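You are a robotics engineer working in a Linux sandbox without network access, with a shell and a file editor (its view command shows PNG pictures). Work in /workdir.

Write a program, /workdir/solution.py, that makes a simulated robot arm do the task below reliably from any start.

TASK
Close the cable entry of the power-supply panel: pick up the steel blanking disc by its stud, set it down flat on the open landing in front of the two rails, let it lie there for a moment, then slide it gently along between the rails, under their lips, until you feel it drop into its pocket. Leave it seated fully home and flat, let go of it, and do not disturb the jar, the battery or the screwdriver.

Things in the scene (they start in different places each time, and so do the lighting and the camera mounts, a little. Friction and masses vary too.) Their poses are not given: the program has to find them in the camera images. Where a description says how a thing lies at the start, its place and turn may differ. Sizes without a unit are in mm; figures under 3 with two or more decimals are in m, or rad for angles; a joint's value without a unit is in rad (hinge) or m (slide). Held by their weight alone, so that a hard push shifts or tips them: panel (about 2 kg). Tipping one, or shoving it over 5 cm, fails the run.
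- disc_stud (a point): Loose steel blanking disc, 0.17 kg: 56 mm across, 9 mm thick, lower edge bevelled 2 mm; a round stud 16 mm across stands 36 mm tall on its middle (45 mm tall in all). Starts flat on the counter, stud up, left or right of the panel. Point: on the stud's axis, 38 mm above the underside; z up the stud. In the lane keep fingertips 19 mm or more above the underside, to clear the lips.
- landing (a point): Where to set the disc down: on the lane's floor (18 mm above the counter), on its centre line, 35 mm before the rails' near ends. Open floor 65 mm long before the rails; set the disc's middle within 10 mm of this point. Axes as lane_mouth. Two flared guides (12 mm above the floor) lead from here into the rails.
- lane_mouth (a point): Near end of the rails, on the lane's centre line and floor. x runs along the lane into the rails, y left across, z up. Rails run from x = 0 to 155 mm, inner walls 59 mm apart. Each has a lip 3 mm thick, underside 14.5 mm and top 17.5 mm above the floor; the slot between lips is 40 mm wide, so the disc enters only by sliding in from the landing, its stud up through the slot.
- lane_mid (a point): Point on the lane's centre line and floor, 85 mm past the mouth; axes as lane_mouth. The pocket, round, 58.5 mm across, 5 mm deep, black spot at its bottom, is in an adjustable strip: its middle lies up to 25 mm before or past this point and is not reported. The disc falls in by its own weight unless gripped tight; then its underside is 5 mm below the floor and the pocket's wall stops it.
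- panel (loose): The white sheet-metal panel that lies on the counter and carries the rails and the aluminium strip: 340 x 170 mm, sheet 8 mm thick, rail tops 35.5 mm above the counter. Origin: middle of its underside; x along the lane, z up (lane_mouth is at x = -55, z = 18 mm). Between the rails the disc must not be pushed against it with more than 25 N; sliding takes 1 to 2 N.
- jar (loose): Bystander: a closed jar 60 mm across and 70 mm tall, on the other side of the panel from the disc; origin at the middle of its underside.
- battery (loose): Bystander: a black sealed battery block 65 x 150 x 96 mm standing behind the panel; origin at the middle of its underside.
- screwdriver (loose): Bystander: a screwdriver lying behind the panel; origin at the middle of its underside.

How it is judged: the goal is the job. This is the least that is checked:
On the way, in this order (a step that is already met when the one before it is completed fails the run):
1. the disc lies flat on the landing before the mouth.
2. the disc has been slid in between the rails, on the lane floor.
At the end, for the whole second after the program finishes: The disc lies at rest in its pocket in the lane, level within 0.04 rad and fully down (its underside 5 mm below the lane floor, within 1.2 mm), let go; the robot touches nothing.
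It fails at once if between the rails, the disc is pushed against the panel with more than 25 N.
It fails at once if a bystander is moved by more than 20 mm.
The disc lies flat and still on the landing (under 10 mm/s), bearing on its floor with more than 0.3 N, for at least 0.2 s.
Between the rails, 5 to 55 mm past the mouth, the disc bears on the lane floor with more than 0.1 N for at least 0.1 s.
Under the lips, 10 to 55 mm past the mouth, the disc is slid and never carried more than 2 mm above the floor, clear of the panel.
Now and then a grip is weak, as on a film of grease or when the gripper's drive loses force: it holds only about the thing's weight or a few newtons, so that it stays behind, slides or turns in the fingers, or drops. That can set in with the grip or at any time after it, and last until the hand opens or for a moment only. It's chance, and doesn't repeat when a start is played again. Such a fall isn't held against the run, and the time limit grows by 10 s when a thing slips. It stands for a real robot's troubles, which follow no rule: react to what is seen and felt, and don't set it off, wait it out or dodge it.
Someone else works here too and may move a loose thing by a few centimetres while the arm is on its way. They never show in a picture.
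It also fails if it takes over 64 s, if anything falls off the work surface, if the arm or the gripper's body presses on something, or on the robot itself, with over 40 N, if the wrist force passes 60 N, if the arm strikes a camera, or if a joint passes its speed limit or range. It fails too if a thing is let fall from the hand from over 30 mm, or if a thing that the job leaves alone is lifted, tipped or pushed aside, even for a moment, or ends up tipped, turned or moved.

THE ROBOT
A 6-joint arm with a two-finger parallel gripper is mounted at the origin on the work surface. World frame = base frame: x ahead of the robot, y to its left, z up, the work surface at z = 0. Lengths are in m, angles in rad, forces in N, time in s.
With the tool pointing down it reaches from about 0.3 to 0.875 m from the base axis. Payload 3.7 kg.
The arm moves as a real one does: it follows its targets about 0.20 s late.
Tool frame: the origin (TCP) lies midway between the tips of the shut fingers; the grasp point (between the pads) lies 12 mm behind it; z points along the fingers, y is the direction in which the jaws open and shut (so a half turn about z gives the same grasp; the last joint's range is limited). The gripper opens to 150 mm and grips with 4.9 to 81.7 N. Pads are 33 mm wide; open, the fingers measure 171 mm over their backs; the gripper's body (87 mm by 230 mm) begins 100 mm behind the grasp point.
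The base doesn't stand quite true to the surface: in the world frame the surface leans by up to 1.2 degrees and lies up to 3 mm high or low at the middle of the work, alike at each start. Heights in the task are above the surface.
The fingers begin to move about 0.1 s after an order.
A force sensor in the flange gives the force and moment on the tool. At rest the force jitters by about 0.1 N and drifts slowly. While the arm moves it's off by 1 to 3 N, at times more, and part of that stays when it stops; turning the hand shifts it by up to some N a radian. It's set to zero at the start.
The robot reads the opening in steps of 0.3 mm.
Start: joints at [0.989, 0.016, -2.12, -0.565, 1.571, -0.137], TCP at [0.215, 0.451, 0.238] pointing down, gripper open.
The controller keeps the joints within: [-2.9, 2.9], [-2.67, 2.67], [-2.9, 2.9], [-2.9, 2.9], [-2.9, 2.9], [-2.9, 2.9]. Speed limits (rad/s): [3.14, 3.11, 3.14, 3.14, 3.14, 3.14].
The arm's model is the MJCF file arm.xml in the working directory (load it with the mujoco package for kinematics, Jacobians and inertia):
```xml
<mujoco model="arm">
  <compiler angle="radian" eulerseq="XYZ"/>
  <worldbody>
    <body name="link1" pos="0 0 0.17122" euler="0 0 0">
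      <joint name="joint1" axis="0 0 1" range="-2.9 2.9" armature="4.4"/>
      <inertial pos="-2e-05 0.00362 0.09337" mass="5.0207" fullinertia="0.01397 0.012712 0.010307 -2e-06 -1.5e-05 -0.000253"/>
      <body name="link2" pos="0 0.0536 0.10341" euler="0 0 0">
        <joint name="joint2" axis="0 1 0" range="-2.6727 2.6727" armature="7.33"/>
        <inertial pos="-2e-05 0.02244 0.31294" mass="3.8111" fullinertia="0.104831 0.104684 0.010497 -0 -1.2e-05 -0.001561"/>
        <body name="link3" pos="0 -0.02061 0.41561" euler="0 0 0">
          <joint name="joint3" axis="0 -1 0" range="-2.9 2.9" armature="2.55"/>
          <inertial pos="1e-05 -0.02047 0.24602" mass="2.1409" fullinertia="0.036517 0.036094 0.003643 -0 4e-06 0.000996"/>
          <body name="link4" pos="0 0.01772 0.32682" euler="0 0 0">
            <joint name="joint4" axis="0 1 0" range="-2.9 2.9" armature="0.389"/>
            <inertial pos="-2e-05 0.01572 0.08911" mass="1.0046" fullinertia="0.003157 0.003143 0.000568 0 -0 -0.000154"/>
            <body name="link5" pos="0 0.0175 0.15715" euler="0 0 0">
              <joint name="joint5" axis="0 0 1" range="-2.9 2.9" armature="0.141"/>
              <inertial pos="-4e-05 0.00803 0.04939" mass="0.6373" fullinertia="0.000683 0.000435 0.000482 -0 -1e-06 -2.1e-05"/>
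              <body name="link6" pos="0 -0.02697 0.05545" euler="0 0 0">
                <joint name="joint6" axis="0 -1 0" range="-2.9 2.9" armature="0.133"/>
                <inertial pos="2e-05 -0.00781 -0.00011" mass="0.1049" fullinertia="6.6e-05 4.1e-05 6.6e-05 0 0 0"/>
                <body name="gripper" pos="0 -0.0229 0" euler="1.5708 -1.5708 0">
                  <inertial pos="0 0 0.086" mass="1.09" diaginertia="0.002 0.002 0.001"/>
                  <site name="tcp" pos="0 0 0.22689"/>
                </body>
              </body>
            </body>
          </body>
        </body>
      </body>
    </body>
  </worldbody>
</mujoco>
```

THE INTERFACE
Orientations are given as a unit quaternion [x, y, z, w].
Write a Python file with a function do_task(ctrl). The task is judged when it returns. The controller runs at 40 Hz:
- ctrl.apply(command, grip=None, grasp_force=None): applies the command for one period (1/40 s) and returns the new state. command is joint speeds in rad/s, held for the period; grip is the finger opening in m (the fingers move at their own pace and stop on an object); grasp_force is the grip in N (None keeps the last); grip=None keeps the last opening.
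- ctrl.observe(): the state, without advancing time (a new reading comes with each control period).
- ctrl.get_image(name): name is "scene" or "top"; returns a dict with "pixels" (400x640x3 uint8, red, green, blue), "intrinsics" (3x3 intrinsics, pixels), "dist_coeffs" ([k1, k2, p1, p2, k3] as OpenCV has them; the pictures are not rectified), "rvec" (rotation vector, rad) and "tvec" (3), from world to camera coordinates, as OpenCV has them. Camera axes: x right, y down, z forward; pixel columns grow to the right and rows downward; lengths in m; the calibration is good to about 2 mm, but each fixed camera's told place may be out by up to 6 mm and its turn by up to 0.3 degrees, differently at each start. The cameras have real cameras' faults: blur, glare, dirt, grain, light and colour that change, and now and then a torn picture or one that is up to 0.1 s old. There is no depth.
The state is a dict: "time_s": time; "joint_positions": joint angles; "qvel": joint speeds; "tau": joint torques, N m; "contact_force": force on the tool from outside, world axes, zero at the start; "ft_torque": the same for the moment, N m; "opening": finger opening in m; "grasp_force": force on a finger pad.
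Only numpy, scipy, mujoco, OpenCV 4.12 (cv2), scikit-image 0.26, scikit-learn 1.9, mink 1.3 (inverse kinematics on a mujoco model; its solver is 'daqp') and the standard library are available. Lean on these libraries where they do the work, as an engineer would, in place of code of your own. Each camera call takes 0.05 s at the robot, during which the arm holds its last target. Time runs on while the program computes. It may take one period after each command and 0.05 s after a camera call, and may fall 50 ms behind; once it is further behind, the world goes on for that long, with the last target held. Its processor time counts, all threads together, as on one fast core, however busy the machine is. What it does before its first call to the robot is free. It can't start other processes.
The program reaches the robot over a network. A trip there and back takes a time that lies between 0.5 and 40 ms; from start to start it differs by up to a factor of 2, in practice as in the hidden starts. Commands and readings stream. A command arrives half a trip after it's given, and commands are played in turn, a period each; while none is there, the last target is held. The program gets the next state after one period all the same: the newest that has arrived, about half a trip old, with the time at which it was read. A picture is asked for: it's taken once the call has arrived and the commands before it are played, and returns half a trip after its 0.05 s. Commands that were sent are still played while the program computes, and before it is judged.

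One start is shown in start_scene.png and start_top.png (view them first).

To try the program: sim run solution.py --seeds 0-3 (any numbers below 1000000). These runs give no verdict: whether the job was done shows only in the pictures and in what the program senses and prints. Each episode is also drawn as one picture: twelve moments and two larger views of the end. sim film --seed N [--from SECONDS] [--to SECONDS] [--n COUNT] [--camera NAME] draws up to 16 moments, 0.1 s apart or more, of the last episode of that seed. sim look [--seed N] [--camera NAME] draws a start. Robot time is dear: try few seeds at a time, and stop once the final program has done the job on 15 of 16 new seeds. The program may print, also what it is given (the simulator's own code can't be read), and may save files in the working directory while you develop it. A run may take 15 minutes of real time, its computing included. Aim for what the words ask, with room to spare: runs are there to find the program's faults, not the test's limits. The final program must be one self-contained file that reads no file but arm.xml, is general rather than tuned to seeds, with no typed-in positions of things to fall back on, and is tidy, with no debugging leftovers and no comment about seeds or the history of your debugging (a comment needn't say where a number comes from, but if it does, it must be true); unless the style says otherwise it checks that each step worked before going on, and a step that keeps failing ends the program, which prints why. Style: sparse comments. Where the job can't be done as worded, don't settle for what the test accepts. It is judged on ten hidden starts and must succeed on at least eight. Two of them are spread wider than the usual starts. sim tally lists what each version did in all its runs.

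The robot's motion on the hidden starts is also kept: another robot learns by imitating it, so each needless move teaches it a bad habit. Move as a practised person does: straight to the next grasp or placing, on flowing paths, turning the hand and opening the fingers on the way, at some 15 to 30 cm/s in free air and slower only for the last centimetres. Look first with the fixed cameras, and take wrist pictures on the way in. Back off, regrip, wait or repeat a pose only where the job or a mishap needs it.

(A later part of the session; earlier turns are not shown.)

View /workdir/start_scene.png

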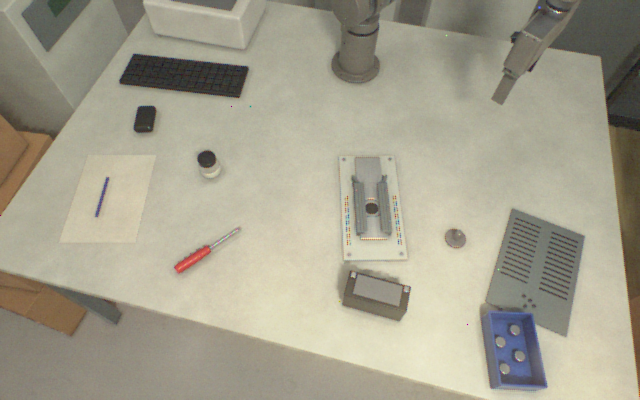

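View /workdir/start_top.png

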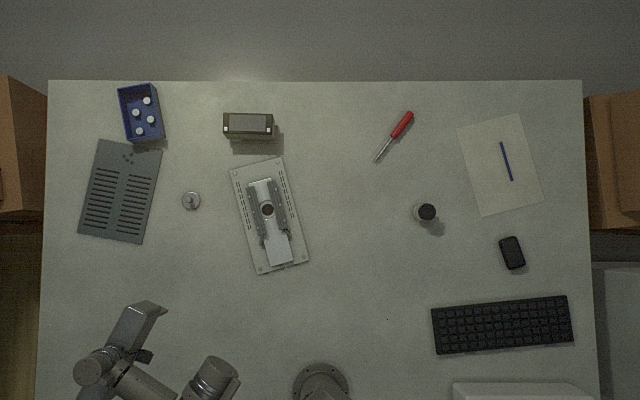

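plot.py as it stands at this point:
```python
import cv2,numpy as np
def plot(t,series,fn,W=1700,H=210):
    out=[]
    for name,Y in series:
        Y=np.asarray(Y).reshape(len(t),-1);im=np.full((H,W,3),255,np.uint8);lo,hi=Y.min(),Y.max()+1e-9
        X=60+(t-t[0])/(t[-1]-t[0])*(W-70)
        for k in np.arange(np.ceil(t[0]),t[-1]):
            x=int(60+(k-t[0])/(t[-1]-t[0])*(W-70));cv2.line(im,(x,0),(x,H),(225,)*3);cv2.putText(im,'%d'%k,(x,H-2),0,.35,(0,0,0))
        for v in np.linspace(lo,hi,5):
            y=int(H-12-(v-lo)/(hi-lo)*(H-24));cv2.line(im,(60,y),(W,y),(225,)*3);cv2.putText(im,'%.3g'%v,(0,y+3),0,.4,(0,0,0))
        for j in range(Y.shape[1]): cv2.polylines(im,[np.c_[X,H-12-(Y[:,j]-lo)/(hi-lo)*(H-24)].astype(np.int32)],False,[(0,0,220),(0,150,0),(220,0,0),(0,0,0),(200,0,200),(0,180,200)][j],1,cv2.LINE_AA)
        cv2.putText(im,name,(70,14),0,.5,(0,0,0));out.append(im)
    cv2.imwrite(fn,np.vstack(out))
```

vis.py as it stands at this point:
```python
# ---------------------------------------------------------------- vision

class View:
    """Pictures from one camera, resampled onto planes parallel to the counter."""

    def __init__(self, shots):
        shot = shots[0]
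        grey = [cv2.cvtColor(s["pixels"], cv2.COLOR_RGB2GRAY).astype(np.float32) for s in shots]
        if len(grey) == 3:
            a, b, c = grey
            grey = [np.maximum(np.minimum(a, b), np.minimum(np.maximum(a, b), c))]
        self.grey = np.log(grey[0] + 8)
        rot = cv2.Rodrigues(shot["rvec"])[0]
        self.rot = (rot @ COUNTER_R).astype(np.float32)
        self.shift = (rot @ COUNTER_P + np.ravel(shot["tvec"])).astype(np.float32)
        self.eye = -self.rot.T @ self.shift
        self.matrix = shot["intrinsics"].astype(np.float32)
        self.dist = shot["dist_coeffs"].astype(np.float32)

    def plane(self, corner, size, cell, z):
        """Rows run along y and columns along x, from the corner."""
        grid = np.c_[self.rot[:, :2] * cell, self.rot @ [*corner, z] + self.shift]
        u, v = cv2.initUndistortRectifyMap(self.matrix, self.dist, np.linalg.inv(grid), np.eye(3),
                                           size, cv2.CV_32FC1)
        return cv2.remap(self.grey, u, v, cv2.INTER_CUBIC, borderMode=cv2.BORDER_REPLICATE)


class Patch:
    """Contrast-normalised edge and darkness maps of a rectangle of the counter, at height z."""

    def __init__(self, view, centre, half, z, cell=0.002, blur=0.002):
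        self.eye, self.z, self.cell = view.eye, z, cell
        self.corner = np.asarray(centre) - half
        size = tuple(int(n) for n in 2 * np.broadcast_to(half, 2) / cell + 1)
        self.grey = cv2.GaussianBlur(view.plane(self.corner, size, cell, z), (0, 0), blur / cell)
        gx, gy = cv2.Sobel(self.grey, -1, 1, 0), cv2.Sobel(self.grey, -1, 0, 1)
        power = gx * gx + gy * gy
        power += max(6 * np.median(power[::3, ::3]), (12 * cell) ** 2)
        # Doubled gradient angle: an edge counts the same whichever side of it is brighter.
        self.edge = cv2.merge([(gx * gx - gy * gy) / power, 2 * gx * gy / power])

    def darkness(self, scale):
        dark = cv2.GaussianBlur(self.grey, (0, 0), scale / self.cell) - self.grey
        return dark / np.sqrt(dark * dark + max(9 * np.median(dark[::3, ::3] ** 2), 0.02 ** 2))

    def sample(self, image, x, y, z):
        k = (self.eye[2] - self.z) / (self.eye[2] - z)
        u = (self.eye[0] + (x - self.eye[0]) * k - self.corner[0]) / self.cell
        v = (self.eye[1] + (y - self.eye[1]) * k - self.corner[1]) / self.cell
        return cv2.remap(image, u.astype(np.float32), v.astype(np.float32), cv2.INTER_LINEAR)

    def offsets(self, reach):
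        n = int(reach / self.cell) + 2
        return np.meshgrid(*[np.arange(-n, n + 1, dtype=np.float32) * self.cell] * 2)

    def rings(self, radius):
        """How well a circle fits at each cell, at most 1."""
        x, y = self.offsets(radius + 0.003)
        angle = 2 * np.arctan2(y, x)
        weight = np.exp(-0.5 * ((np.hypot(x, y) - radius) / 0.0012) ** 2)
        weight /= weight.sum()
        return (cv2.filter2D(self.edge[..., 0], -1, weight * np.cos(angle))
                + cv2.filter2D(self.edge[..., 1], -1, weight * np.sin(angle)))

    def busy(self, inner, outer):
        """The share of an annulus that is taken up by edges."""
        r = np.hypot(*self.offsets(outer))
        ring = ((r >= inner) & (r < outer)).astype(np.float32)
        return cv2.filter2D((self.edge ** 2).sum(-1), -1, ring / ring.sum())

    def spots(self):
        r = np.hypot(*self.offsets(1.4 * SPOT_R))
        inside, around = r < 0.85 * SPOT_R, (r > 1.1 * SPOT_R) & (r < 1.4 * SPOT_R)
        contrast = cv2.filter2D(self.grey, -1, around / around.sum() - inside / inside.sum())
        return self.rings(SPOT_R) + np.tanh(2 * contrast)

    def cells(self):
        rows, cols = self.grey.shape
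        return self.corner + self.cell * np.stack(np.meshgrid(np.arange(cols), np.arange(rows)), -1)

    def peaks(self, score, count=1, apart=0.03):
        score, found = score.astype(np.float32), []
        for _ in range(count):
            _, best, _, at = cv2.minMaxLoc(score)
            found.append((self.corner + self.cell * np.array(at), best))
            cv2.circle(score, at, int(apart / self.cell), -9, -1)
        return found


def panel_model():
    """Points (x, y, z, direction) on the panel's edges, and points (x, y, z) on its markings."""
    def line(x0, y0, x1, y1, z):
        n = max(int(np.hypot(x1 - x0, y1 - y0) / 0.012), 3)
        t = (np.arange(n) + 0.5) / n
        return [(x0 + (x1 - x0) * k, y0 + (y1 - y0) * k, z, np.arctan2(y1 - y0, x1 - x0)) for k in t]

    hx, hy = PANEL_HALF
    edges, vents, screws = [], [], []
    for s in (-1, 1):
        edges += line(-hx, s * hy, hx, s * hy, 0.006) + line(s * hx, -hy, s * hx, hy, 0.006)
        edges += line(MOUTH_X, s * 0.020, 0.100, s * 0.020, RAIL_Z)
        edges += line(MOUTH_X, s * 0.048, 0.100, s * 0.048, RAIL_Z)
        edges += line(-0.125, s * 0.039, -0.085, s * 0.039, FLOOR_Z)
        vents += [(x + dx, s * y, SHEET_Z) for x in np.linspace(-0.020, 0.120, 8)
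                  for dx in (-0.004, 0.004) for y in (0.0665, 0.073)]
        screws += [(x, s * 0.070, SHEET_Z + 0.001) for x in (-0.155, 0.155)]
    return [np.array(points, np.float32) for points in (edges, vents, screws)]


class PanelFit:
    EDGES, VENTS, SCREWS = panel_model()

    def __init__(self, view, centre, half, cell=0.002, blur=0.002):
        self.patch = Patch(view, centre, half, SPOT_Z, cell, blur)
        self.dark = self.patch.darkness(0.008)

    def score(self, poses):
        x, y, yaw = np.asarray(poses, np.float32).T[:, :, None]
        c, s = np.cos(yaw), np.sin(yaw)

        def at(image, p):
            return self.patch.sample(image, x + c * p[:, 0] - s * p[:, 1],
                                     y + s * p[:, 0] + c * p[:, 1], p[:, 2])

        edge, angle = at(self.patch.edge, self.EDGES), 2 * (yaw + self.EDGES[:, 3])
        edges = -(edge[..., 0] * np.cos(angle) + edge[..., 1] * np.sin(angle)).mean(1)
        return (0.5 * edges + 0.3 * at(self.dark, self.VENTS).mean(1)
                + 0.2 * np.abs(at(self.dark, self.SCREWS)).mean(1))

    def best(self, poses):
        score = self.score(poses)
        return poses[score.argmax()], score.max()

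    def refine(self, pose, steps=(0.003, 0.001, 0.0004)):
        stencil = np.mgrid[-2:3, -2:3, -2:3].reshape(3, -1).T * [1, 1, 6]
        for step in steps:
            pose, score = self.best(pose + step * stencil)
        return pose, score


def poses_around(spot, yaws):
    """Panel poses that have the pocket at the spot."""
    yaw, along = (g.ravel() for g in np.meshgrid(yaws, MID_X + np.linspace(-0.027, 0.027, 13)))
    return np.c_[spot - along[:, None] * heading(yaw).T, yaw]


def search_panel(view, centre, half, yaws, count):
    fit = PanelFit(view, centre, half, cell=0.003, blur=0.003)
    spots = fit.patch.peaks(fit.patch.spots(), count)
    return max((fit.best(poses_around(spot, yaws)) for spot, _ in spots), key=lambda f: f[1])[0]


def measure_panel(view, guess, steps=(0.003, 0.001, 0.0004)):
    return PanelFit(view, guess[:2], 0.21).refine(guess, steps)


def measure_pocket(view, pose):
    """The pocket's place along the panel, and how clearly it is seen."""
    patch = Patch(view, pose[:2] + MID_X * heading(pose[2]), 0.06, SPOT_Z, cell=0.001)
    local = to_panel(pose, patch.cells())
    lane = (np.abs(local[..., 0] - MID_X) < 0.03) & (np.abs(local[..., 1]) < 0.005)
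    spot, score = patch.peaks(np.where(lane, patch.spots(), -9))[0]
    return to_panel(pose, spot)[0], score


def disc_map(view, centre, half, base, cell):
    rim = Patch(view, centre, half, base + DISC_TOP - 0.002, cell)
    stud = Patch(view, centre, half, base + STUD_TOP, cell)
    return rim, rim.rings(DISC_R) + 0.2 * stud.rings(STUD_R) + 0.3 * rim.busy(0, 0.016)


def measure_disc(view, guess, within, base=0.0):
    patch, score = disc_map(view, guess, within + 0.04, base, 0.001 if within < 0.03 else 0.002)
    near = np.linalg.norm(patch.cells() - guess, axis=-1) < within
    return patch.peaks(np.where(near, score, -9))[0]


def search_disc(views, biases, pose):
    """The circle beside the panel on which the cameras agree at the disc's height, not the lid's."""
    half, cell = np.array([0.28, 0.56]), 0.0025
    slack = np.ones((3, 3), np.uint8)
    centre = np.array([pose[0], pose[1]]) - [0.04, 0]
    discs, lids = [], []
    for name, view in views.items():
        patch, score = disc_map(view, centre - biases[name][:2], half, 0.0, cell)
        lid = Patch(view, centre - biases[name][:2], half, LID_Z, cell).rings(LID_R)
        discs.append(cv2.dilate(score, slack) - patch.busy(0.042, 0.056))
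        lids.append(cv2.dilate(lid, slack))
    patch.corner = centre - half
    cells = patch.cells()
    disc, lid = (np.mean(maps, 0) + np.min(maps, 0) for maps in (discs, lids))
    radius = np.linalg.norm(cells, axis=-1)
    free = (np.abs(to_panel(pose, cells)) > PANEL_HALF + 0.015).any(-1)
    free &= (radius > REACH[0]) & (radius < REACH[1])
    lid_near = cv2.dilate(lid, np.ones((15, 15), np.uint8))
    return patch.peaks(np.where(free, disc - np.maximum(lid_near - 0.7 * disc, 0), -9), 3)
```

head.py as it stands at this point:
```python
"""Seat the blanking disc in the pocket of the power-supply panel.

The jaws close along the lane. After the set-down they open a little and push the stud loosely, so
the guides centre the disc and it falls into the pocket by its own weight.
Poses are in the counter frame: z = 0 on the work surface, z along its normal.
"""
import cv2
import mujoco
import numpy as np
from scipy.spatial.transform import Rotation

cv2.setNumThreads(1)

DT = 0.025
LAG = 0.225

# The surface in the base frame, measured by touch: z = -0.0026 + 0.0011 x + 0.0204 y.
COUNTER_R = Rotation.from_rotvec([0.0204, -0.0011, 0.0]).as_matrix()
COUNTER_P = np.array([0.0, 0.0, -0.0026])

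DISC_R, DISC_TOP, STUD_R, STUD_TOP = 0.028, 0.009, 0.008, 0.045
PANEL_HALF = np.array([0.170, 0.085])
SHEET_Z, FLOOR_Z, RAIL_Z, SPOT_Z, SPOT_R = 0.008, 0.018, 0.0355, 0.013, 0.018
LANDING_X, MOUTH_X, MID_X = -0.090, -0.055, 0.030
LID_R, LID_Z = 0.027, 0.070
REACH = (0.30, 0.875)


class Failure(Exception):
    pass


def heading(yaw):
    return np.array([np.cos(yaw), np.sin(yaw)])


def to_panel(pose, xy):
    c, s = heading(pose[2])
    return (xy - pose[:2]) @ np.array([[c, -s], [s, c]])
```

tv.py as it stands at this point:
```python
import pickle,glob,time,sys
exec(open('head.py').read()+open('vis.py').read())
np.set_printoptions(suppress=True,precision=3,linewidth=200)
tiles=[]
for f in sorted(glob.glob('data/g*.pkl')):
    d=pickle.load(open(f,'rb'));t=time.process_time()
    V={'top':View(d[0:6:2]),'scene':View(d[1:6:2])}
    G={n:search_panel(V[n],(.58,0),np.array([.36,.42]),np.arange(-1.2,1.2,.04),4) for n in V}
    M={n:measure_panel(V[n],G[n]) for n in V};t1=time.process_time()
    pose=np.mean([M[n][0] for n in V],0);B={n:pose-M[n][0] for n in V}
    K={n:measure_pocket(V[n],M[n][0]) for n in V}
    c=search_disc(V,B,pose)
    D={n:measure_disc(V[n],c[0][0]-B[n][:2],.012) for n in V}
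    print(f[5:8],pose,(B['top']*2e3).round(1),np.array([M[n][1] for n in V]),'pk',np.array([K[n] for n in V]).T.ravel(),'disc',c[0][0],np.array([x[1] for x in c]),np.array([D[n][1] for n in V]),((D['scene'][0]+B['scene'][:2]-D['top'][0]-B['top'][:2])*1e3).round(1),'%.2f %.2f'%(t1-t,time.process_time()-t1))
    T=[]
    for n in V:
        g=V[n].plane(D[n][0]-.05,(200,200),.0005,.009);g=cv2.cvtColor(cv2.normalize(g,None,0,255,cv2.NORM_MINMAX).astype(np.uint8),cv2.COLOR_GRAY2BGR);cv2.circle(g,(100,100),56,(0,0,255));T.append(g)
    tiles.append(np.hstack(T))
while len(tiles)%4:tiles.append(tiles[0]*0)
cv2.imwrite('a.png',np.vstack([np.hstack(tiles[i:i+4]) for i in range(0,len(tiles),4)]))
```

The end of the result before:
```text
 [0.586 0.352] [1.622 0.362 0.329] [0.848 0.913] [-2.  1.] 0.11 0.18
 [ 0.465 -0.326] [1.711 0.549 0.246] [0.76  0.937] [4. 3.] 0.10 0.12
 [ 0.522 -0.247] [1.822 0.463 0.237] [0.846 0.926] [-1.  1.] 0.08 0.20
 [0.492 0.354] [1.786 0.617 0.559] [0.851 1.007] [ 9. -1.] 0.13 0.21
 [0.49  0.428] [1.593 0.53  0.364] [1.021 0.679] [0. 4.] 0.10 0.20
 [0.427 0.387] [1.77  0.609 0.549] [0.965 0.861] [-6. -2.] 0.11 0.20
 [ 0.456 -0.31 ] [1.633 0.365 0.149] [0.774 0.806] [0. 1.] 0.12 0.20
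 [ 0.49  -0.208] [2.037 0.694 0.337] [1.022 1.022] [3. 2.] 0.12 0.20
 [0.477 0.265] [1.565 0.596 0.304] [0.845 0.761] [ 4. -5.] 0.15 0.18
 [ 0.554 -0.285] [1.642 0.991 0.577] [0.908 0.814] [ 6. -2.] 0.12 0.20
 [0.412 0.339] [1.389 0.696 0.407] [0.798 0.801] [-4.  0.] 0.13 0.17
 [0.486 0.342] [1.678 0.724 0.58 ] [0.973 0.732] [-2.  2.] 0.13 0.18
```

```bash
cd /workdir; python - <<'E'
s=open('vis.py').read()
s=s[:s.index('def disc_map')]+'''def rate_disc(patch):
    return patch.rings(DISC_R) + 0.3 * patch.busy(0, 0.016)


def measure_disc(view, guess, within, base=0.0):
    patch = Patch(view, guess, within + 0.04, base + RIM_Z, cell=0.001)
    near = np.linalg.norm(patch.cells() - guess, axis=-1) <= within
    return patch.peaks(np.where(near, patch.rings(DISC_R), -9))[0]


def search_disc(views, biases, pose):
    """The circle beside the panel on which the cameras agree at the disc's height, not the lid's."""
    centre, half, cell = pose[:2] - [0.04, 0], np.array([0.28, 0.58]), 0.003
    slack = np.ones((3, 3), np.uint8)
    discs, lids = [], []
    for name, view in views.items():
        patch, lid = (Patch(view, centre - biases[name][:2], half, z, cell) for z in (RIM_Z, LID_Z))
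        discs.append(cv2.dilate(rate_disc(patch), slack) - patch.busy(0.042, 0.056))
        lids.append(cv2.dilate(lid.rings(LID_R), slack))
    patch.corner = centre - half
    cells = patch.cells()
    disc, lid = (np.mean(maps, 0) + np.min(maps, 0) for maps in (discs, lids))
    radius = np.linalg.norm(cells, axis=-1)
    free = (np.abs(to_panel(pose, cells)) > PANEL_HALF + 0.015).any(-1)
    free &= (radius > REACH[0]) & (radius < REACH[1])
    lid_near = cv2.dilate(lid, np.ones((13, 13), np.uint8))
    return patch.peaks(np.where(free, disc - np.maximum(lid_near - 0.7 * disc, 0), -9), 3)


def top_within(pose, xy, radius):
    """Height of the highest part of the panel within the radius."""
    x, y = np.moveaxis(to_panel(pose, xy), -1, 0)
    top = np.zeros_like(x)
    for x0, x1, y0, y1, z in PANEL_PARTS:
        dx, dy = x - np.clip(x, x0, x1), np.abs(y) - np.clip(np.abs(y), y0, y1)
        top = np.where(np.hypot(dx, dy) <= radius, z, top)
    return top


def resting_height(pose, xy):
    """Height of the disc's underside at its middle, allowing for it to lean across a step."""
    return (top_within(pose, xy, 0.023) + top_within(pose, xy, 0.0)) / 2


def track_disc(view, pose, guess, within):
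    """The disc near the guess, on the counter or on the panel."""
    found = []
    on_panel = top_within(pose, guess, within + DISC_R) > 0
    for base in (0.0, 0.008, 0.016, 0.024, 0.032) if on_panel else (0.0,):
        patch = Patch(view, guess, within + 0.06, base + RIM_Z, cell=0.0025)
        cells = patch.cells()
        possible = np.linalg.norm(cells - guess, axis=-1) < within
        possible &= np.abs(resting_height(pose, cells) - base) < 0.007
        possible &= (np.abs(to_panel(pose, cells) - [MID_X, 0]) > [0.05, 0.03]).any(-1)
        score = rate_disc(patch) - 0.3 * patch.busy(0.042, 0.056)
        found.append((*patch.peaks(np.where(possible, score, -9))[0], base))
    xy, score, base = max(found, key=lambda f: f[1])
    return measure_disc(view, xy, 0.005, base)[0], score


'''
open('vis.py','w').write(s)
s=open('head.py').read()
s=s.replace("DISC_R, DISC_TOP, STUD_R, STUD_TOP = 0.028, 0.009, 0.008, 0.045","DISC_R, RIM_Z, STUD_D = 0.028, 0.007, 0.016")
s=s.replace("LID_R, LID_Z","""# Sheet, strip, guides, rails: x from, x to, |y| from, |y| to, top.
PANEL_PARTS = ((-0.170, 0.170, 0.0, 0.085, SHEET_Z), (-0.150, 0.130, 0.0, 0.039, FLOOR_Z),
               (-0.083, MOUTH_X, 0.032, 0.048, 0.030), (MOUTH_X, 0.100, 0.020, 0.048, RAIL_Z))
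LID_R, LID_Z""")
s=s.replace("REACH = (0.30, 0.875)\n","""REACH = (0.30, 0.875)

TIP_Z = 0.022      # fingertips above the disc's underside
HOVER_Z = 0.120    # from here the scene camera still sees under the hand
CARRY_Z = 0.055    # disc's underside in flight
OPEN, CAGE = 0.070, 0.022
GRIP_N, CAGE_N, TOUCH_N, STOP_N = 12.0, 5.0, 2.5, 4.0
TRAVEL, SLIDE, CREEP = 0.28, 0.045, 0.009
PANEL_SEEN, DISC_SEEN, SPOT_SEEN = 0.35, 0.45, 0.9
ATTEMPTS = 4
""")
s=s.replace('''class Failure(Exception):
    pass
''','''class Failure(Exception):
    """The job cannot go on."""


class Mishap(Exception):
    """A step went wrong; the disc is to be fetched again."""
''')
open('head.py','w').write(s)
E
cat > mot.py <<'E'
class Scene:
    """Fused poses of panel and disc. Each camera's offset from them is kept for later looks."""

    def __init__(self, ctrl):
        self.ctrl = ctrl
        for _ in range(3):
            problem = self.survey()
            if not problem:
                return
        raise Failure(problem)

    def look(self, name="scene", count=1):
        return View([self.ctrl.get_image(name) for _ in range(count)])

    def survey(self):
        views = {name: self.look(name, 3) for name in ("top", "scene")}
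        centre, half = (np.mean(REACH), 0.0), np.array([0.34, 0.40])
        yaws = np.arange(-1.4, 1.4, 0.04)
        fits = {name: measure_panel(view, search_panel(view, centre, half, yaws, 4))
                for name, view in views.items()}
        lead = max(fits.values(), key=lambda f: f[1])[0]
        for name, view in views.items():
            if np.linalg.norm((fits[name][0] - lead) * [1, 1, 0.3]) > 0.025:
                fits[name] = measure_panel(view, lead, (0.006, 0.003, 0.001, 0.0004))
        views = {name: view for name, view in views.items() if fits[name][1] > PANEL_SEEN}
        if not views:
            return "the panel is not to be seen"
        self.panel = np.mean([fits[name][0] for name in views], 0)
        biases = {name: self.panel - fits[name][0] for name in views}
        self.bias = biases.get("scene", np.zeros(3))

        self.pocket, score = max((measure_pocket(view, fits[name][0]) for name, view in views.items()),
                                 key=lambda f: f[1])
        if score < SPOT_SEEN:
            return "the pocket is not to be seen"

        guess, score = search_disc(views, biases, self.panel)[0]
        if score < 1.5 * DISC_SEEN:
            return "the disc is not to be seen"
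        seen = {name: measure_disc(view, guess - biases[name][:2], 0.01)[0]
                for name, view in views.items()}
        self.disc = np.mean([seen[name] + biases[name][:2] for name in views], 0)
        return None

    def along(self, x):
        return self.panel[:2] + x * heading(self.panel[2])

    def panel_moved(self):
        view, last = self.look(), self.panel - self.bias
        guess = search_panel(view, last[:2], 0.26, last[2] + np.arange(-0.32, 0.33, 0.04), 1)
        fit = PanelFit(view, guess[:2], 0.21)
        pose, score = fit.refine(guess)
        if score < max(PANEL_SEEN, fit.refine(last, (0.0007,))[1] + 0.08):
            return False
        self.panel = pose + self.bias
        return True

    def find_disc(self, guess, within, count=1):
        offset = self.bias[:2]
        xy, score = track_disc(self.look(count=count), self.panel - self.bias, guess - offset, within)
        return xy + offset if score > DISC_SEEN else None

    def disc_moved(self):
        xy = self.find_disc(self.disc, 0.08)
        if xy is None or np.linalg.norm(xy - self.disc) < 0.007:
            return False
        self.disc = xy
        return True

    def pocket_covered(self):
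        return measure_pocket(self.look(), self.panel - self.bias)[1] < SPOT_SEEN


# ---------------------------------------------------------------- motion

class Arm:
    """Plays a sum of overlapping smooth moves. A pose is x, y, z, jaw heading, pitch, roll."""

    DOWN = Rotation.from_matrix([[0, 1, 0], [1, 0, 0], [0, 0, -1]])

    def __init__(self, ctrl):
        self.model = mujoco.MjModel.from_xml_path("arm.xml")
        self.data = mujoco.MjData(self.model)
        self.ctrl, self.state = ctrl, ctrl.observe()
        self.q = np.array(self.state["joint_positions"])
        position, turn = self.forward(self.q)
        self.pose = np.r_[position, (turn * self.DOWN.inv()).as_euler("ZYX")]
        self.plan, self.last_step = np.zeros((0, 6)), np.zeros(6)
        self.grip, self.grip_force = self.state["opening"], GRIP_N
        self.forces = [np.zeros(3)]

    def forward(self, q):
        self.data.qpos[:] = q
        mujoco.mj_kinematics(self.model, self.data)
        return ((self.data.site_xpos[0] - COUNTER_P) @ COUNTER_R,
                Rotation.from_matrix(COUNTER_R.T @ self.data.site_xmat[0].reshape(3, 3)))

    def solve(self, pose):
        q, jacobian = self.q.copy(), np.zeros((6, 6))
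        wanted = Rotation.from_euler("ZYX", pose[3:]) * self.DOWN
        for _ in range(2):
            position, turn = self.forward(q)
            mujoco.mj_comPos(self.model, self.data)
            mujoco.mj_jacSite(self.model, self.data, jacobian[:3], jacobian[3:], 0)
            error = np.r_[COUNTER_R @ (pose[:3] - position), COUNTER_R @ (wanted * turn.inv()).as_rotvec()]
            q += np.linalg.solve(jacobian.T @ jacobian + 1e-5 * np.eye(6), jacobian.T @ error)
        return q

    @property
    def position(self):
        return self.forward(self.state["joint_positions"])[0]

    @property
    def opening(self):
        return self.state["opening"]

    @property
    def remaining(self):
        return len(self.plan) * DT

    def force(self, count=2):
        return np.mean(self.forces[-count:], 0)

    def fingers(self, opening, force):
        self.grip, self.grip_force = opening, force

    def add(self, steps, delay=0.0):
        start = max(int(round(delay / DT)), 0)
        missing = max(start + len(steps) - len(self.plan), 0)
        self.plan = np.vstack([self.plan, np.zeros((missing, 6))])
        self.plan[start:start + len(steps)] += steps

    def move(self, speed, ramp, delay=0.0, xy=None, z=None, yaw=None):
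        end = self.pose + self.plan.sum(0)
        goal = end.copy()
        if xy is not None:
            goal[:2] = xy
        if z is not None:
            goal[2] = z
        if yaw is not None:
            goal[3:] = yaw, 0, 0
        delta = goal - end
        cruise = max(np.linalg.norm(delta[:3]) / speed, abs(delta[3]) / 1.2, DT)
        profile = np.convolve(np.ones(int(np.ceil(cruise / DT))), np.hanning(int(ramp / DT) + 2)[1:-1])
        self.add(np.outer(profile / profile.sum(), delta), delay)

    def brake(self, duration):
        self.plan = np.outer(np.linspace(1, 0, int(duration / DT) + 2)[1:-1], self.last_step)

    def stop_here(self):
        """Take back the part of the move that the arm has not yet made."""
        self.plan = np.zeros((0, 6))
        here = self.position
        self.move(0.1, 2 * DT, xy=here[:2], z=here[2])

    def tick(self):
        self.last_step = self.plan[0] if len(self.plan) else np.zeros(6)
        self.plan = self.plan[1:]
        self.pose = self.pose + self.last_step
        q = self.solve(self.pose)
        if np.any(np.abs(q) > self.model.jnt_range[:, 1] - 0.02) or np.abs(q - self.q).max() > 2.8 * DT:
            raise Failure("the path is beyond the joints' limits")
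        self.state = self.ctrl.apply((q - self.q) / DT, grip=self.grip, grasp_force=self.grip_force)
        self.q = q
        self.forces.append(self.state["contact_force"] @ COUNTER_R)

    def run(self, duration=None, until=None):
        """Play the plan, or so many seconds of it. Returns whether the condition cut it short."""
        for _ in range(int(round((self.remaining if duration is None else duration) / DT))):
            self.tick()
            if until and until():
                return True
        return False


# ---------------------------------------------------------------- the job

class Job:
    def __init__(self, ctrl):
        self.arm = Arm(ctrl)
        self.scene = Scene(ctrl)
        self.hang = TIP_Z

    def empty_handed(self):
        return self.arm.opening < STUD_D - 0.005

    def grasp_height(self):
        panel, disc = self.scene.panel, self.scene.disc
        base = resting_height(panel, disc)
        z = max(base + TIP_Z, top_within(panel, disc, 0.023) + 0.014, top_within(panel, disc, 0.05) + 0.006)
        self.hang = z - base
        return z

    def pick(self):
        arm, scene = self.arm, self.scene
        arm.fingers(OPEN, GRIP_N)
        arm.move(TRAVEL, 0.6, xy=scene.disc, z=HOVER_Z, yaw=scene.panel[2])
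        lead = arm.remaining
        arm.move(0.16, 0.5, lead - 0.45, z=self.grasp_height())
        arm.run(lead - 0.15)
        if scene.disc_moved():
            arm.brake(0.15)
            arm.move(0.2, 0.35, xy=scene.disc)
            arm.move(0.16, 0.5, arm.remaining - 0.35, z=self.grasp_height())
        free = arm.force(8)[2]
        if arm.run(until=lambda: arm.force()[2] - free > 8):
            arm.stop_here()
            raise Mishap("the fingers met something on the way down")
        arm.fingers(0.0, GRIP_N)
        arm.tick()
        scene.panel_moved()
        arm.run(1.0, lambda: arm.opening < STUD_D + 0.003 and arm.state["grasp_force"] > GRIP_N / 2
                or self.empty_handed())
        if abs(arm.opening - STUD_D) > 0.004:
            raise Mishap("the fingers did not close on the stud")

    def carry(self, duration=None, until=None):
        def event():
            return self.empty_handed() or (until and until())

        stopped = self.arm.run(duration, event)
        if self.empty_handed():
            self.scene.disc = self.arm.position[:2]
            self.arm.brake(0.2)
            raise Mishap("the disc slipped from the fingers")
        return stopped

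    def set_down(self):
        arm, scene = self.arm, self.scene
        down = FLOOR_Z + self.hang
        arm.move(0.18, 0.35, z=CARRY_Z + self.hang)
        hemmed_in = top_within(scene.panel, scene.disc, 0.06) > SHEET_Z
        arm.move(TRAVEL, 0.55, 0.4 if hemmed_in else 0.2, xy=scene.along(LANDING_X), yaw=scene.panel[2])
        lead = arm.remaining
        arm.move(0.08, 0.4, lead - 0.3, z=down + 0.002)
        self.carry(lead - 0.15)
        if scene.panel_moved():
            arm.brake(0.1)
            arm.move(0.2, 0.35, xy=scene.along(LANDING_X), yaw=scene.panel[2])
            arm.move(0.08, 0.4, arm.remaining - 0.2, z=down + 0.002)
        arm.move(CREEP, 0.1, arm.remaining - 0.15, z=down - 0.006)

        def touching():
            threshold = TOUCH_N if arm.position[2] < down + 0.002 else 2 * TOUCH_N
            return arm.force()[2] - np.median(arm.forces[-24:-3], 0)[2] > threshold

        touched = self.carry(until=touching) or self.carry(LAG, touching)
        arm.stop_here()
        arm.fingers(CAGE, CAGE_N)
        scene.disc = arm.position[:2]
        if not touched:
            raise Mishap("the disc did not meet the landing")
        arm.run(0.25)
        if scene.panel_moved():
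            raise Mishap("the panel was moved during the set-down")
        arm.move(0.06, 0.2, z=FLOOR_Z + TIP_Z)
        arm.run(max(arm.remaining, 0.3))

    def slide(self):
        arm, scene = self.arm, self.scene
        forward, free = heading(scene.panel[2]), arm.force(6)
        play = (CAGE - STUD_D) / 2
        home = scene.pocket + play + 0.001
        arm.move(SLIDE, 0.4, xy=scene.along(home - 0.012))
        arm.move(CREEP, 0.2, arm.remaining - 0.3, xy=scene.along(home + 0.014))

        def blocked():
            return (free - arm.force())[:2] @ forward > STOP_N

        stopped = arm.run(arm.remaining + LAG, blocked)
        reached = to_panel(scene.panel, arm.position[:2])[0]
        arm.stop_here()
        if stopped and abs(reached - home) < 0.013:
            scene.disc = scene.along(reached - play)
            return
        arm.move(SLIDE, 0.4, xy=scene.along(LANDING_X - play))
        free = arm.force(1)
        if arm.run(until=lambda: (arm.force() - free)[:2] @ forward > 4 * STOP_N):
            arm.stop_here()
        scene.disc = scene.along(LANDING_X)
        raise Mishap("the disc stuck short of the pocket" if stopped else "the pocket did not stop the disc")

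    def let_go(self):
        arm = self.arm
        arm.fingers(0.036, CAGE_N)
        arm.move(0.05, 0.15, xy=self.scene.disc)
        arm.move(0.18, 0.4, 0.2, z=HOVER_Z)
        arm.run(arm.remaining + LAG)
        if not (self.scene.pocket_covered() or self.scene.pocket_covered()):
            raise Failure("the pocket is still open after the slide")

    def recover(self):
        arm, scene = self.arm, self.scene
        arm.fingers(OPEN, GRIP_N)
        arm.move(0.18, 0.4, 0.15, z=HOVER_Z + 0.02)
        arm.run(arm.remaining + LAG)
        scene.panel_moved()
        for within in (0.09, 0.18):
            xy = scene.find_disc(scene.disc, within, 3)
            if xy is not None:
                scene.disc = xy
                return
        raise Failure("the disc is lost from sight")

    def do(self):
        for attempt in range(1, ATTEMPTS + 1):
            try:
                self.pick()
                self.set_down()
                self.slide()
                self.let_go()
                return
            except Mishap as mishap:
                print(f"Attempt {attempt}: {mishap}.")
                self.recover()
        raise Failure(f"no success in {ATTEMPTS} attempts")


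def do_task(ctrl):
    try:
        Job(ctrl).do()
        print("The disc is seated in its pocket.")
    except Failure as failure:
        print(f"Stopped: {failure}.")
E
cat > devtail.py <<'E'


import pickle, os, time
_do=do_task
def _wrap(cls,name):
    f=getattr(cls,name)
    def g(self,*a,**k):
        t=time.process_time();t0=_C.observe()['time_s'];r=f(self,*a,**k)
        print('  %.2f %s -> %s cpu %.3f'%(t0,name,r,time.process_time()-t));return r
    setattr(cls,name,g)
for n in('panel_moved','find_disc','pocket_covered','survey'):_wrap(Scene,n)
def _rep(name):
    f=globals()[name]
    def g(*a,**k):
        r=f(*a,**k);print('     ',name,r);return r
    globals()[name]=g
for n in('track_disc','measure_pocket'):_rep(n)
_sh=Arm.stop_here
def sh(self):
    l=to_panel(J.scene.panel,self.position[:2]);print('  %.2f stop x %.1f (pocket%+.1f) z %.1f'%(self.state['time_s'],l[0]*1e3,(l[0]-J.scene.pocket)*1e3,self.position[2]*1e3));_sh(self)
Arm.stop_here=sh
_tk=Arm.tick;L=[];IM=[]
def tk(self):
    HOOK(self);_tk(self);s=self.state;L.append(np.r_[s['time_s'],self.pose[:3],self.position,self.forces[-1],s['opening'],s['grasp_force'],J.scene.panel])
Arm.tick=tk
def HOOK(a):pass
class P:
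    def __init__(s,c):s.c=c;s.apply=c.apply;s.observe=c.observe
    def get_image(s,n):
        im=s.c.get_image(n);IM.append(dict(im,name=n,t=s.c.observe()['time_s']));return im
def do_task(ctrl):
    global J,_C
    np.set_printoptions(precision=3,suppress=True);_C=ctrl
    try:
        J=Job(P(ctrl));print(J.scene.panel,J.scene.disc,J.scene.bias*1e3);J.do();print('OK')
    except Failure as e:print('FAIL',e)
    finally:
        k=len(os.listdir('runs'));pickle.dump((np.array(L),IM),open('runs/r%02d.pkl'%k,'wb'));print('log',k)
E
mkdir -p runs; cat > build.sh <<'E'
cat head.py vis.py mot.py > solution.py; cat solution.py devtail.py > dev.py
E
cat > pl.py <<'E'
import sys,pickle,numpy as np
from plot import plot
L,_=pickle.load(open('runs/r%02d.pkl'%int(sys.argv[1]),'rb'))
if len(sys.argv)>2:L=L[(L[:,0]>float(sys.argv[2]))&(L[:,0]<float(sys.argv[3]))]
t=L[:,0];c,s=np.cos(L[-1,14]),np.sin(L[-1,14]);R=np.array([[c,-s],[s,c]])
v=np.linalg.norm(np.diff(L[:,4:7],axis=0),axis=1)/np.maximum(np.diff(t),.01)
plot(t,[('xy panel',(L[:,4:6]-L[-1,12:14])@R),('z',L[:,[3,6]]),('speed',np.r_[0,v]),('F lane',np.c_[L[:,7:9]@R,L[:,9]]),('open',L[:,10].clip(0,.04)),('grasp',L[:,11])],'a.png',H=190)
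E
sh build.sh; OMP_NUM_THREADS=1 python tv.py | sed 's/.*disc//'; sim run dev.py --seeds 0; python pl.py 0
```

View /workdir/a.png

```text
 [0.587 0.351] [1.596 0.351 0.338] [0.635 0.633] [-6.  8.] 0.14 0.12
 [ 0.465 -0.329] [1.56  0.591 0.289] [0.554 0.764] [ 6. -0.] 0.13 0.13
 [ 0.518 -0.245] [1.732 0.476 0.26 ] [0.674 0.676] [-1.  3.] 0.11 0.10
 [0.49  0.355] [1.837 0.617 0.47 ] [0.656 0.793] [ 9. -1.] 0.12 0.09
 [0.491 0.428] [1.469 0.48  0.354] [0.728 0.545] [1. 4.] 0.12 0.08
 [0.427 0.383] [1.669 0.552 0.316] [0.725 0.611] [1. 2.] 0.09 0.10
 [ 0.456 -0.31 ] [1.599 0.358 0.151] [0.573 0.597] [2. 4.] 0.13 0.12
 [ 0.489 -0.208] [1.904 0.693 0.381] [0.82  0.854] [4. 3.] 0.13 0.12
 [0.478 0.266] [1.48  0.517 0.262] [0.669 0.592] [-2. -4.] 0.12 0.12
 [ 0.554 -0.284] [1.584 0.956 0.598] [0.65  0.642] [ 8. -2.] 0.12 0.11
 [0.417 0.343] [1.283 0.603 0.374] [0.595 0.592] [ 5. -4.] 0.13 0.10
 [0.486 0.343] [1.612 0.664 0.644] [0.718 0.549] [-3.  2.] 0.12 0.13
seed 0: ran (14.64 s, 0.09 s of it while the program computed)
  peaks (forces smoothed over 0.04 s; joint_speed as a share of its limit): {'wrist_N': 7.86, 'joint_speed': 0.15}
  printed:
          measure_pocket (np.float64(0.04615427362128736), 1.8358997106552124)
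          measure_pocket (np.float64(0.045986048911964526), 1.6929552555084229)
      0.00 survey -> None cpu 0.230
    [ 0.646 -0.056 -0.39 ] [0.587 0.351] [ 6.2  1.2 -2.4]
          track_disc (array([0.578, 0.354]), 0.8590648770332336)
      2.28 find_disc -> [0.585 0.355] cpu 0.023
      3.17 panel_moved -> False cpu 0.022
      5.54 panel_moved -> False cpu 0.024
      6.58 stop x -89.5 (pocket-135.6) z 41.0
      6.83 panel_moved -> False cpu 0.026
      12.03 stop x 52.8 (pocket+6.6) z 40.4
          measure_pocket (np.float64(0.05789108964061649), 0.4421031177043915)
      13.28 pocket_covered -> True cpu 0.017
    OK
    log 0
seed 0 drawn, picture: /workdir/pics/film_14_0.png
1 run
```

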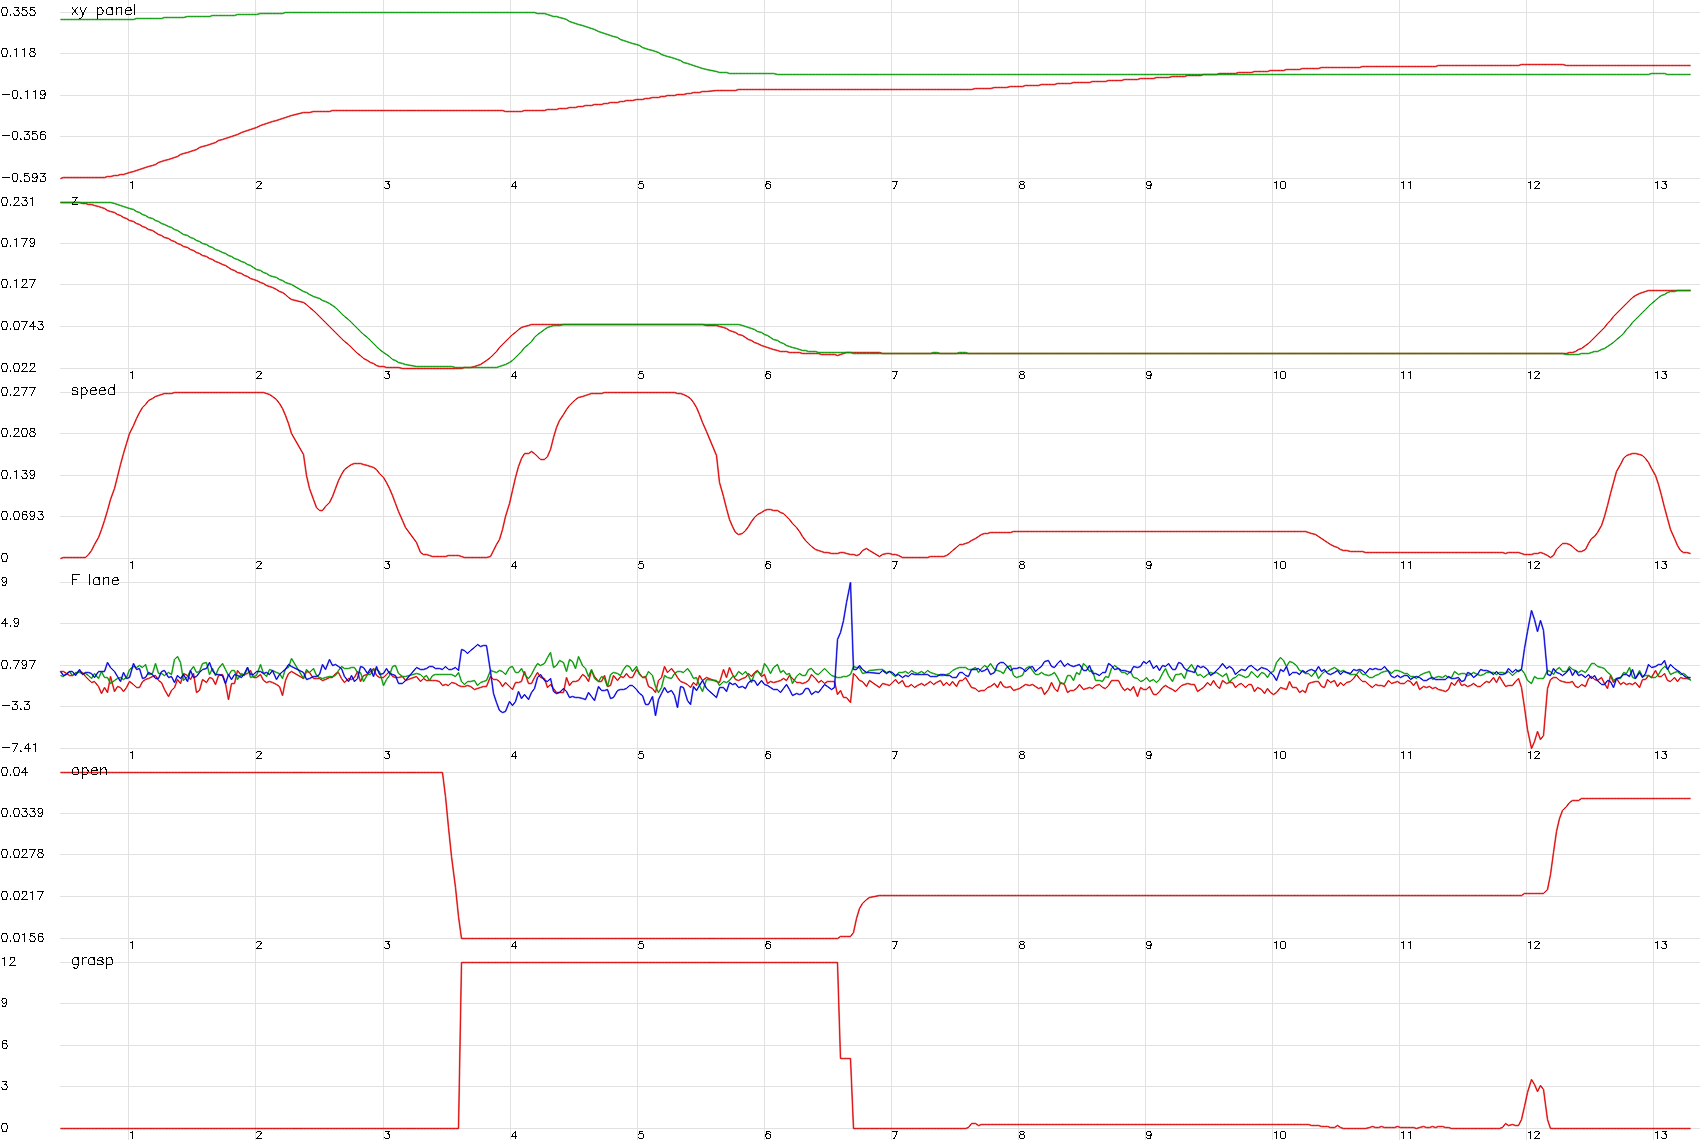

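View /workdir/pics/film_14_0.png

```bash
cd /workdir; python -c "
import pickle,numpy as np
np.set_printoptions(suppress=True,linewidth=200,precision=2)
L,_=pickle.load(open('runs/r00.pkl','rb'));c,s=np.cos(L[-1,14]),np.sin(L[-1,14]);R=np.array([[c,-s],[s,c]])
X=np.c_[L[:,0],((L[:,4:6]-L[-1,12:14])@R)*1e3,L[:,6]*1e3,L[:,7:9]@R,L[:,9],L[:,10]*1e3,L[:,11]]
print(X[(X[:,0]>3.3)&(X[:,0]<3.7)]);print(X[(X[:,0]>9.9)&(X[:,0]<12.2)][::2])"; OMP_NUM_THREADS=1 python tv.py >/dev/null
```

View /workdir/a.png

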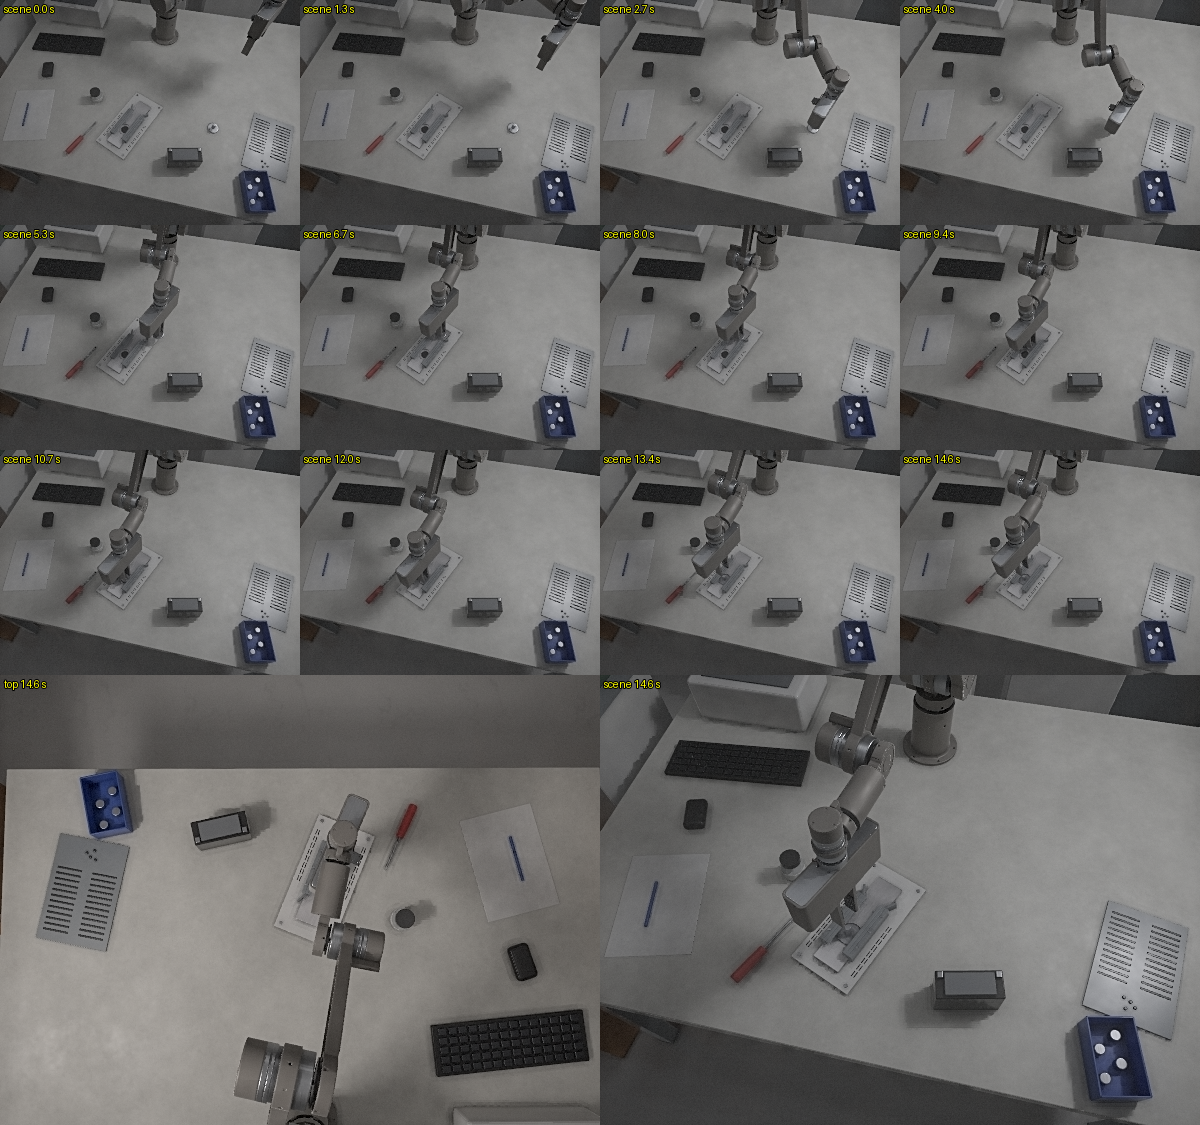

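```text
[[   3.32 -208.83  353.97   23.7    -0.53   -0.39    0.31   65.04    0.  ]
 [   3.34 -208.79  354.09   23.66   -0.69   -0.27    0.4    61.63    0.  ]
 [   3.37 -208.77  354.2    23.64   -0.75   -0.7     0.61   57.65    0.  ]
 [   3.39 -208.77  354.28   23.63   -0.7    -0.21    0.67   53.68    0.  ]
 [   3.42 -208.77  354.34   23.61   -0.72   -0.17    0.4    49.42    0.  ]
 [   3.44 -208.79  354.37   23.58   -0.85   -0.18    0.45   45.16    0.  ]
 [   3.47 -208.82  354.39   23.53   -1.27   -0.12    0.31   40.61    0.  ]
 [   3.49 -208.86  354.4    23.46   -1.14   -0.1     0.62   36.35    0.  ]
 [   3.52 -208.9   354.39   23.39   -1.18   -0.17    0.34   31.81    0.  ]
 [   3.54 -208.94  354.38   23.3    -0.97   -0.17    0.32   27.55    0.  ]
 [   3.57 -208.98  354.36   23.22   -1.01   -0.3     0.55   23.      0.  ]
 [   3.59 -209.01  354.33   23.13   -1.22    0.09    0.29   18.74    0.  ]
 [   3.62 -209.04  354.33   23.06   -1.37   -0.84    2.34   15.62   11.95]
 [   3.64 -209.03  354.36   23.06   -1.32   -1.1     2.2    15.62   12.  ]
 [   3.67 -209.02  354.37   23.06   -1.22   -0.81    1.9    15.62   12.  ]
 [   3.69 -209.02  354.38   23.06   -1.31   -0.88    2.21   15.62   12.  ]]
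[[ 9.91 15.45  0.15 40.36 -1.65  0.04  0.6  21.87  0.24]
 [ 9.96 17.69  0.15 40.36 -1.53 -0.44  0.34 21.87  0.25]
 [10.01 19.93  0.17 40.37 -2.09  0.16 -0.29 21.87  0.26]
 [10.06 22.16  0.18 40.36 -1.43  1.55  0.37 21.87  0.26]
 [10.11 24.39  0.17 40.35 -1.58  0.65  0.65 21.87  0.23]
 [10.16 26.63  0.17 40.35 -1.44  1.04  0.02 21.87  0.23]
 [10.21 28.87  0.15 40.37 -1.87  0.26 -0.14 21.87  0.25]
 [10.26 31.07  0.11 40.4  -1.88 -0.04  0.08 21.87  0.25]
 [10.31 33.15  0.07 40.43 -0.92 -0.35  0.33 21.87  0.2 ]
 [10.36 35.02  0.01 40.44 -0.84 -0.56  0.65 21.87  0.15]
 [10.41 36.6  -0.04 40.44 -1.47  0.14  0.3  21.87  0.08]
 [10.46 37.83 -0.07 40.41 -0.9   0.38 -0.12 21.87  0.07]
 [10.51 38.75 -0.08 40.38 -1.3   0.37  0.26 21.87  0.18]
 [10.56 39.43 -0.08 40.33 -1.23  0.22  0.15 21.87  0.  ]
 [10.61 40.   -0.08 40.32 -0.84 -0.15 -0.09 21.87  0.  ]
 [10.66 40.52 -0.06 40.34 -0.17 -0.17  0.21 21.87  0.  ]
 [10.71 41.03 -0.04 40.36 -0.8  -0.1   0.2  21.87  0.  ]
 [10.76 41.52 -0.03 40.39 -1.2  -0.4   0.45 21.87  0.03]
 [10.81 41.98 -0.02 40.38 -1.12 -0.2   0.42 21.87  0.01]
 [10.86 42.44 -0.01 40.37 -1.25  0.02  0.35 21.87  0.08]
 [10.91 42.9  -0.01 40.37 -0.74  0.26  0.11 21.87  0.07]
 [10.96 43.36 -0.01 40.37 -0.96  0.23 -0.39 21.87  0.05]
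 [11.01 43.83 -0.01 40.37 -1.    0.14 -0.4  21.87  0.06]
 [11.06 44.29 -0.01 40.37 -0.74 -0.09 -0.25 21.87  0.07]
 [11.11 44.78 -0.   40.4  -1.23 -0.35 -0.47 21.87  0.  ]
 [11.16 45.27 -0.   40.44 -1.58 -0.2  -0.44 21.87  0.01]
 [11.21 45.71 -0.   40.42 -1.4   0.07 -0.7  21.87  0.05]
 [11.26 46.14  0.   40.41 -1.54 -0.61 -0.4  21.87  0.09]
 [11.31 46.56  0.   40.38 -1.6  -0.35 -0.66 21.87  0.08]
 [11.36 47.    0.   40.37 -1.77 -0.27 -0.61 21.87  0.05]
 [11.41 47.49 -0.   40.4  -0.97 -0.46 -0.55 21.87  0.  ]
 [11.46 47.98 -0.01 40.43 -0.67 -0.16 -0.41 21.87  0.  ]
 [11.51 48.44 -0.01 40.45 -1.12 -0.05 -0.75 21.87  0.  ]
 [11.56 48.88  0.   40.45 -1.23 -0.15 -0.05 21.87  0.  ]
 [11.61 49.31  0.02 40.44 -1.37 -0.14 -0.16 21.87  0.  ]
 [11.66 49.75  0.02 40.43 -1.02 -0.11  0.22 21.87  0.  ]
 [11.71 50.19  0.03 40.42 -0.93  0.04  0.12 21.87  0.  ]
 [11.76 50.64  0.03 40.41 -0.89 -0.12  0.11 21.87  0.  ]
 [11.81 51.08  0.04 40.41 -0.84  0.01 -0.14 21.87  0.06]
 [11.86 51.49  0.05 40.39 -1.26  0.18  0.45 21.87  0.2 ]
 [11.91 51.93  0.06 40.4  -0.88  0.04  0.38 21.87  0.21]
 [11.96 52.36  0.07 40.39 -1.39  0.31  0.4  21.87  0.65]
 [12.01 52.66  0.14 40.35 -5.53 -0.76  4.15 22.15  2.6 ]
 [12.06 52.97  0.21 40.41 -6.76 -0.33  5.26 22.15  3.13]
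 [12.11 53.38  0.24 40.47 -6.53 -0.53  5.2  22.15  3.08]
 [12.16 53.67  0.25 40.5  -1.51  0.27 -0.17 22.72  0.62]]
```

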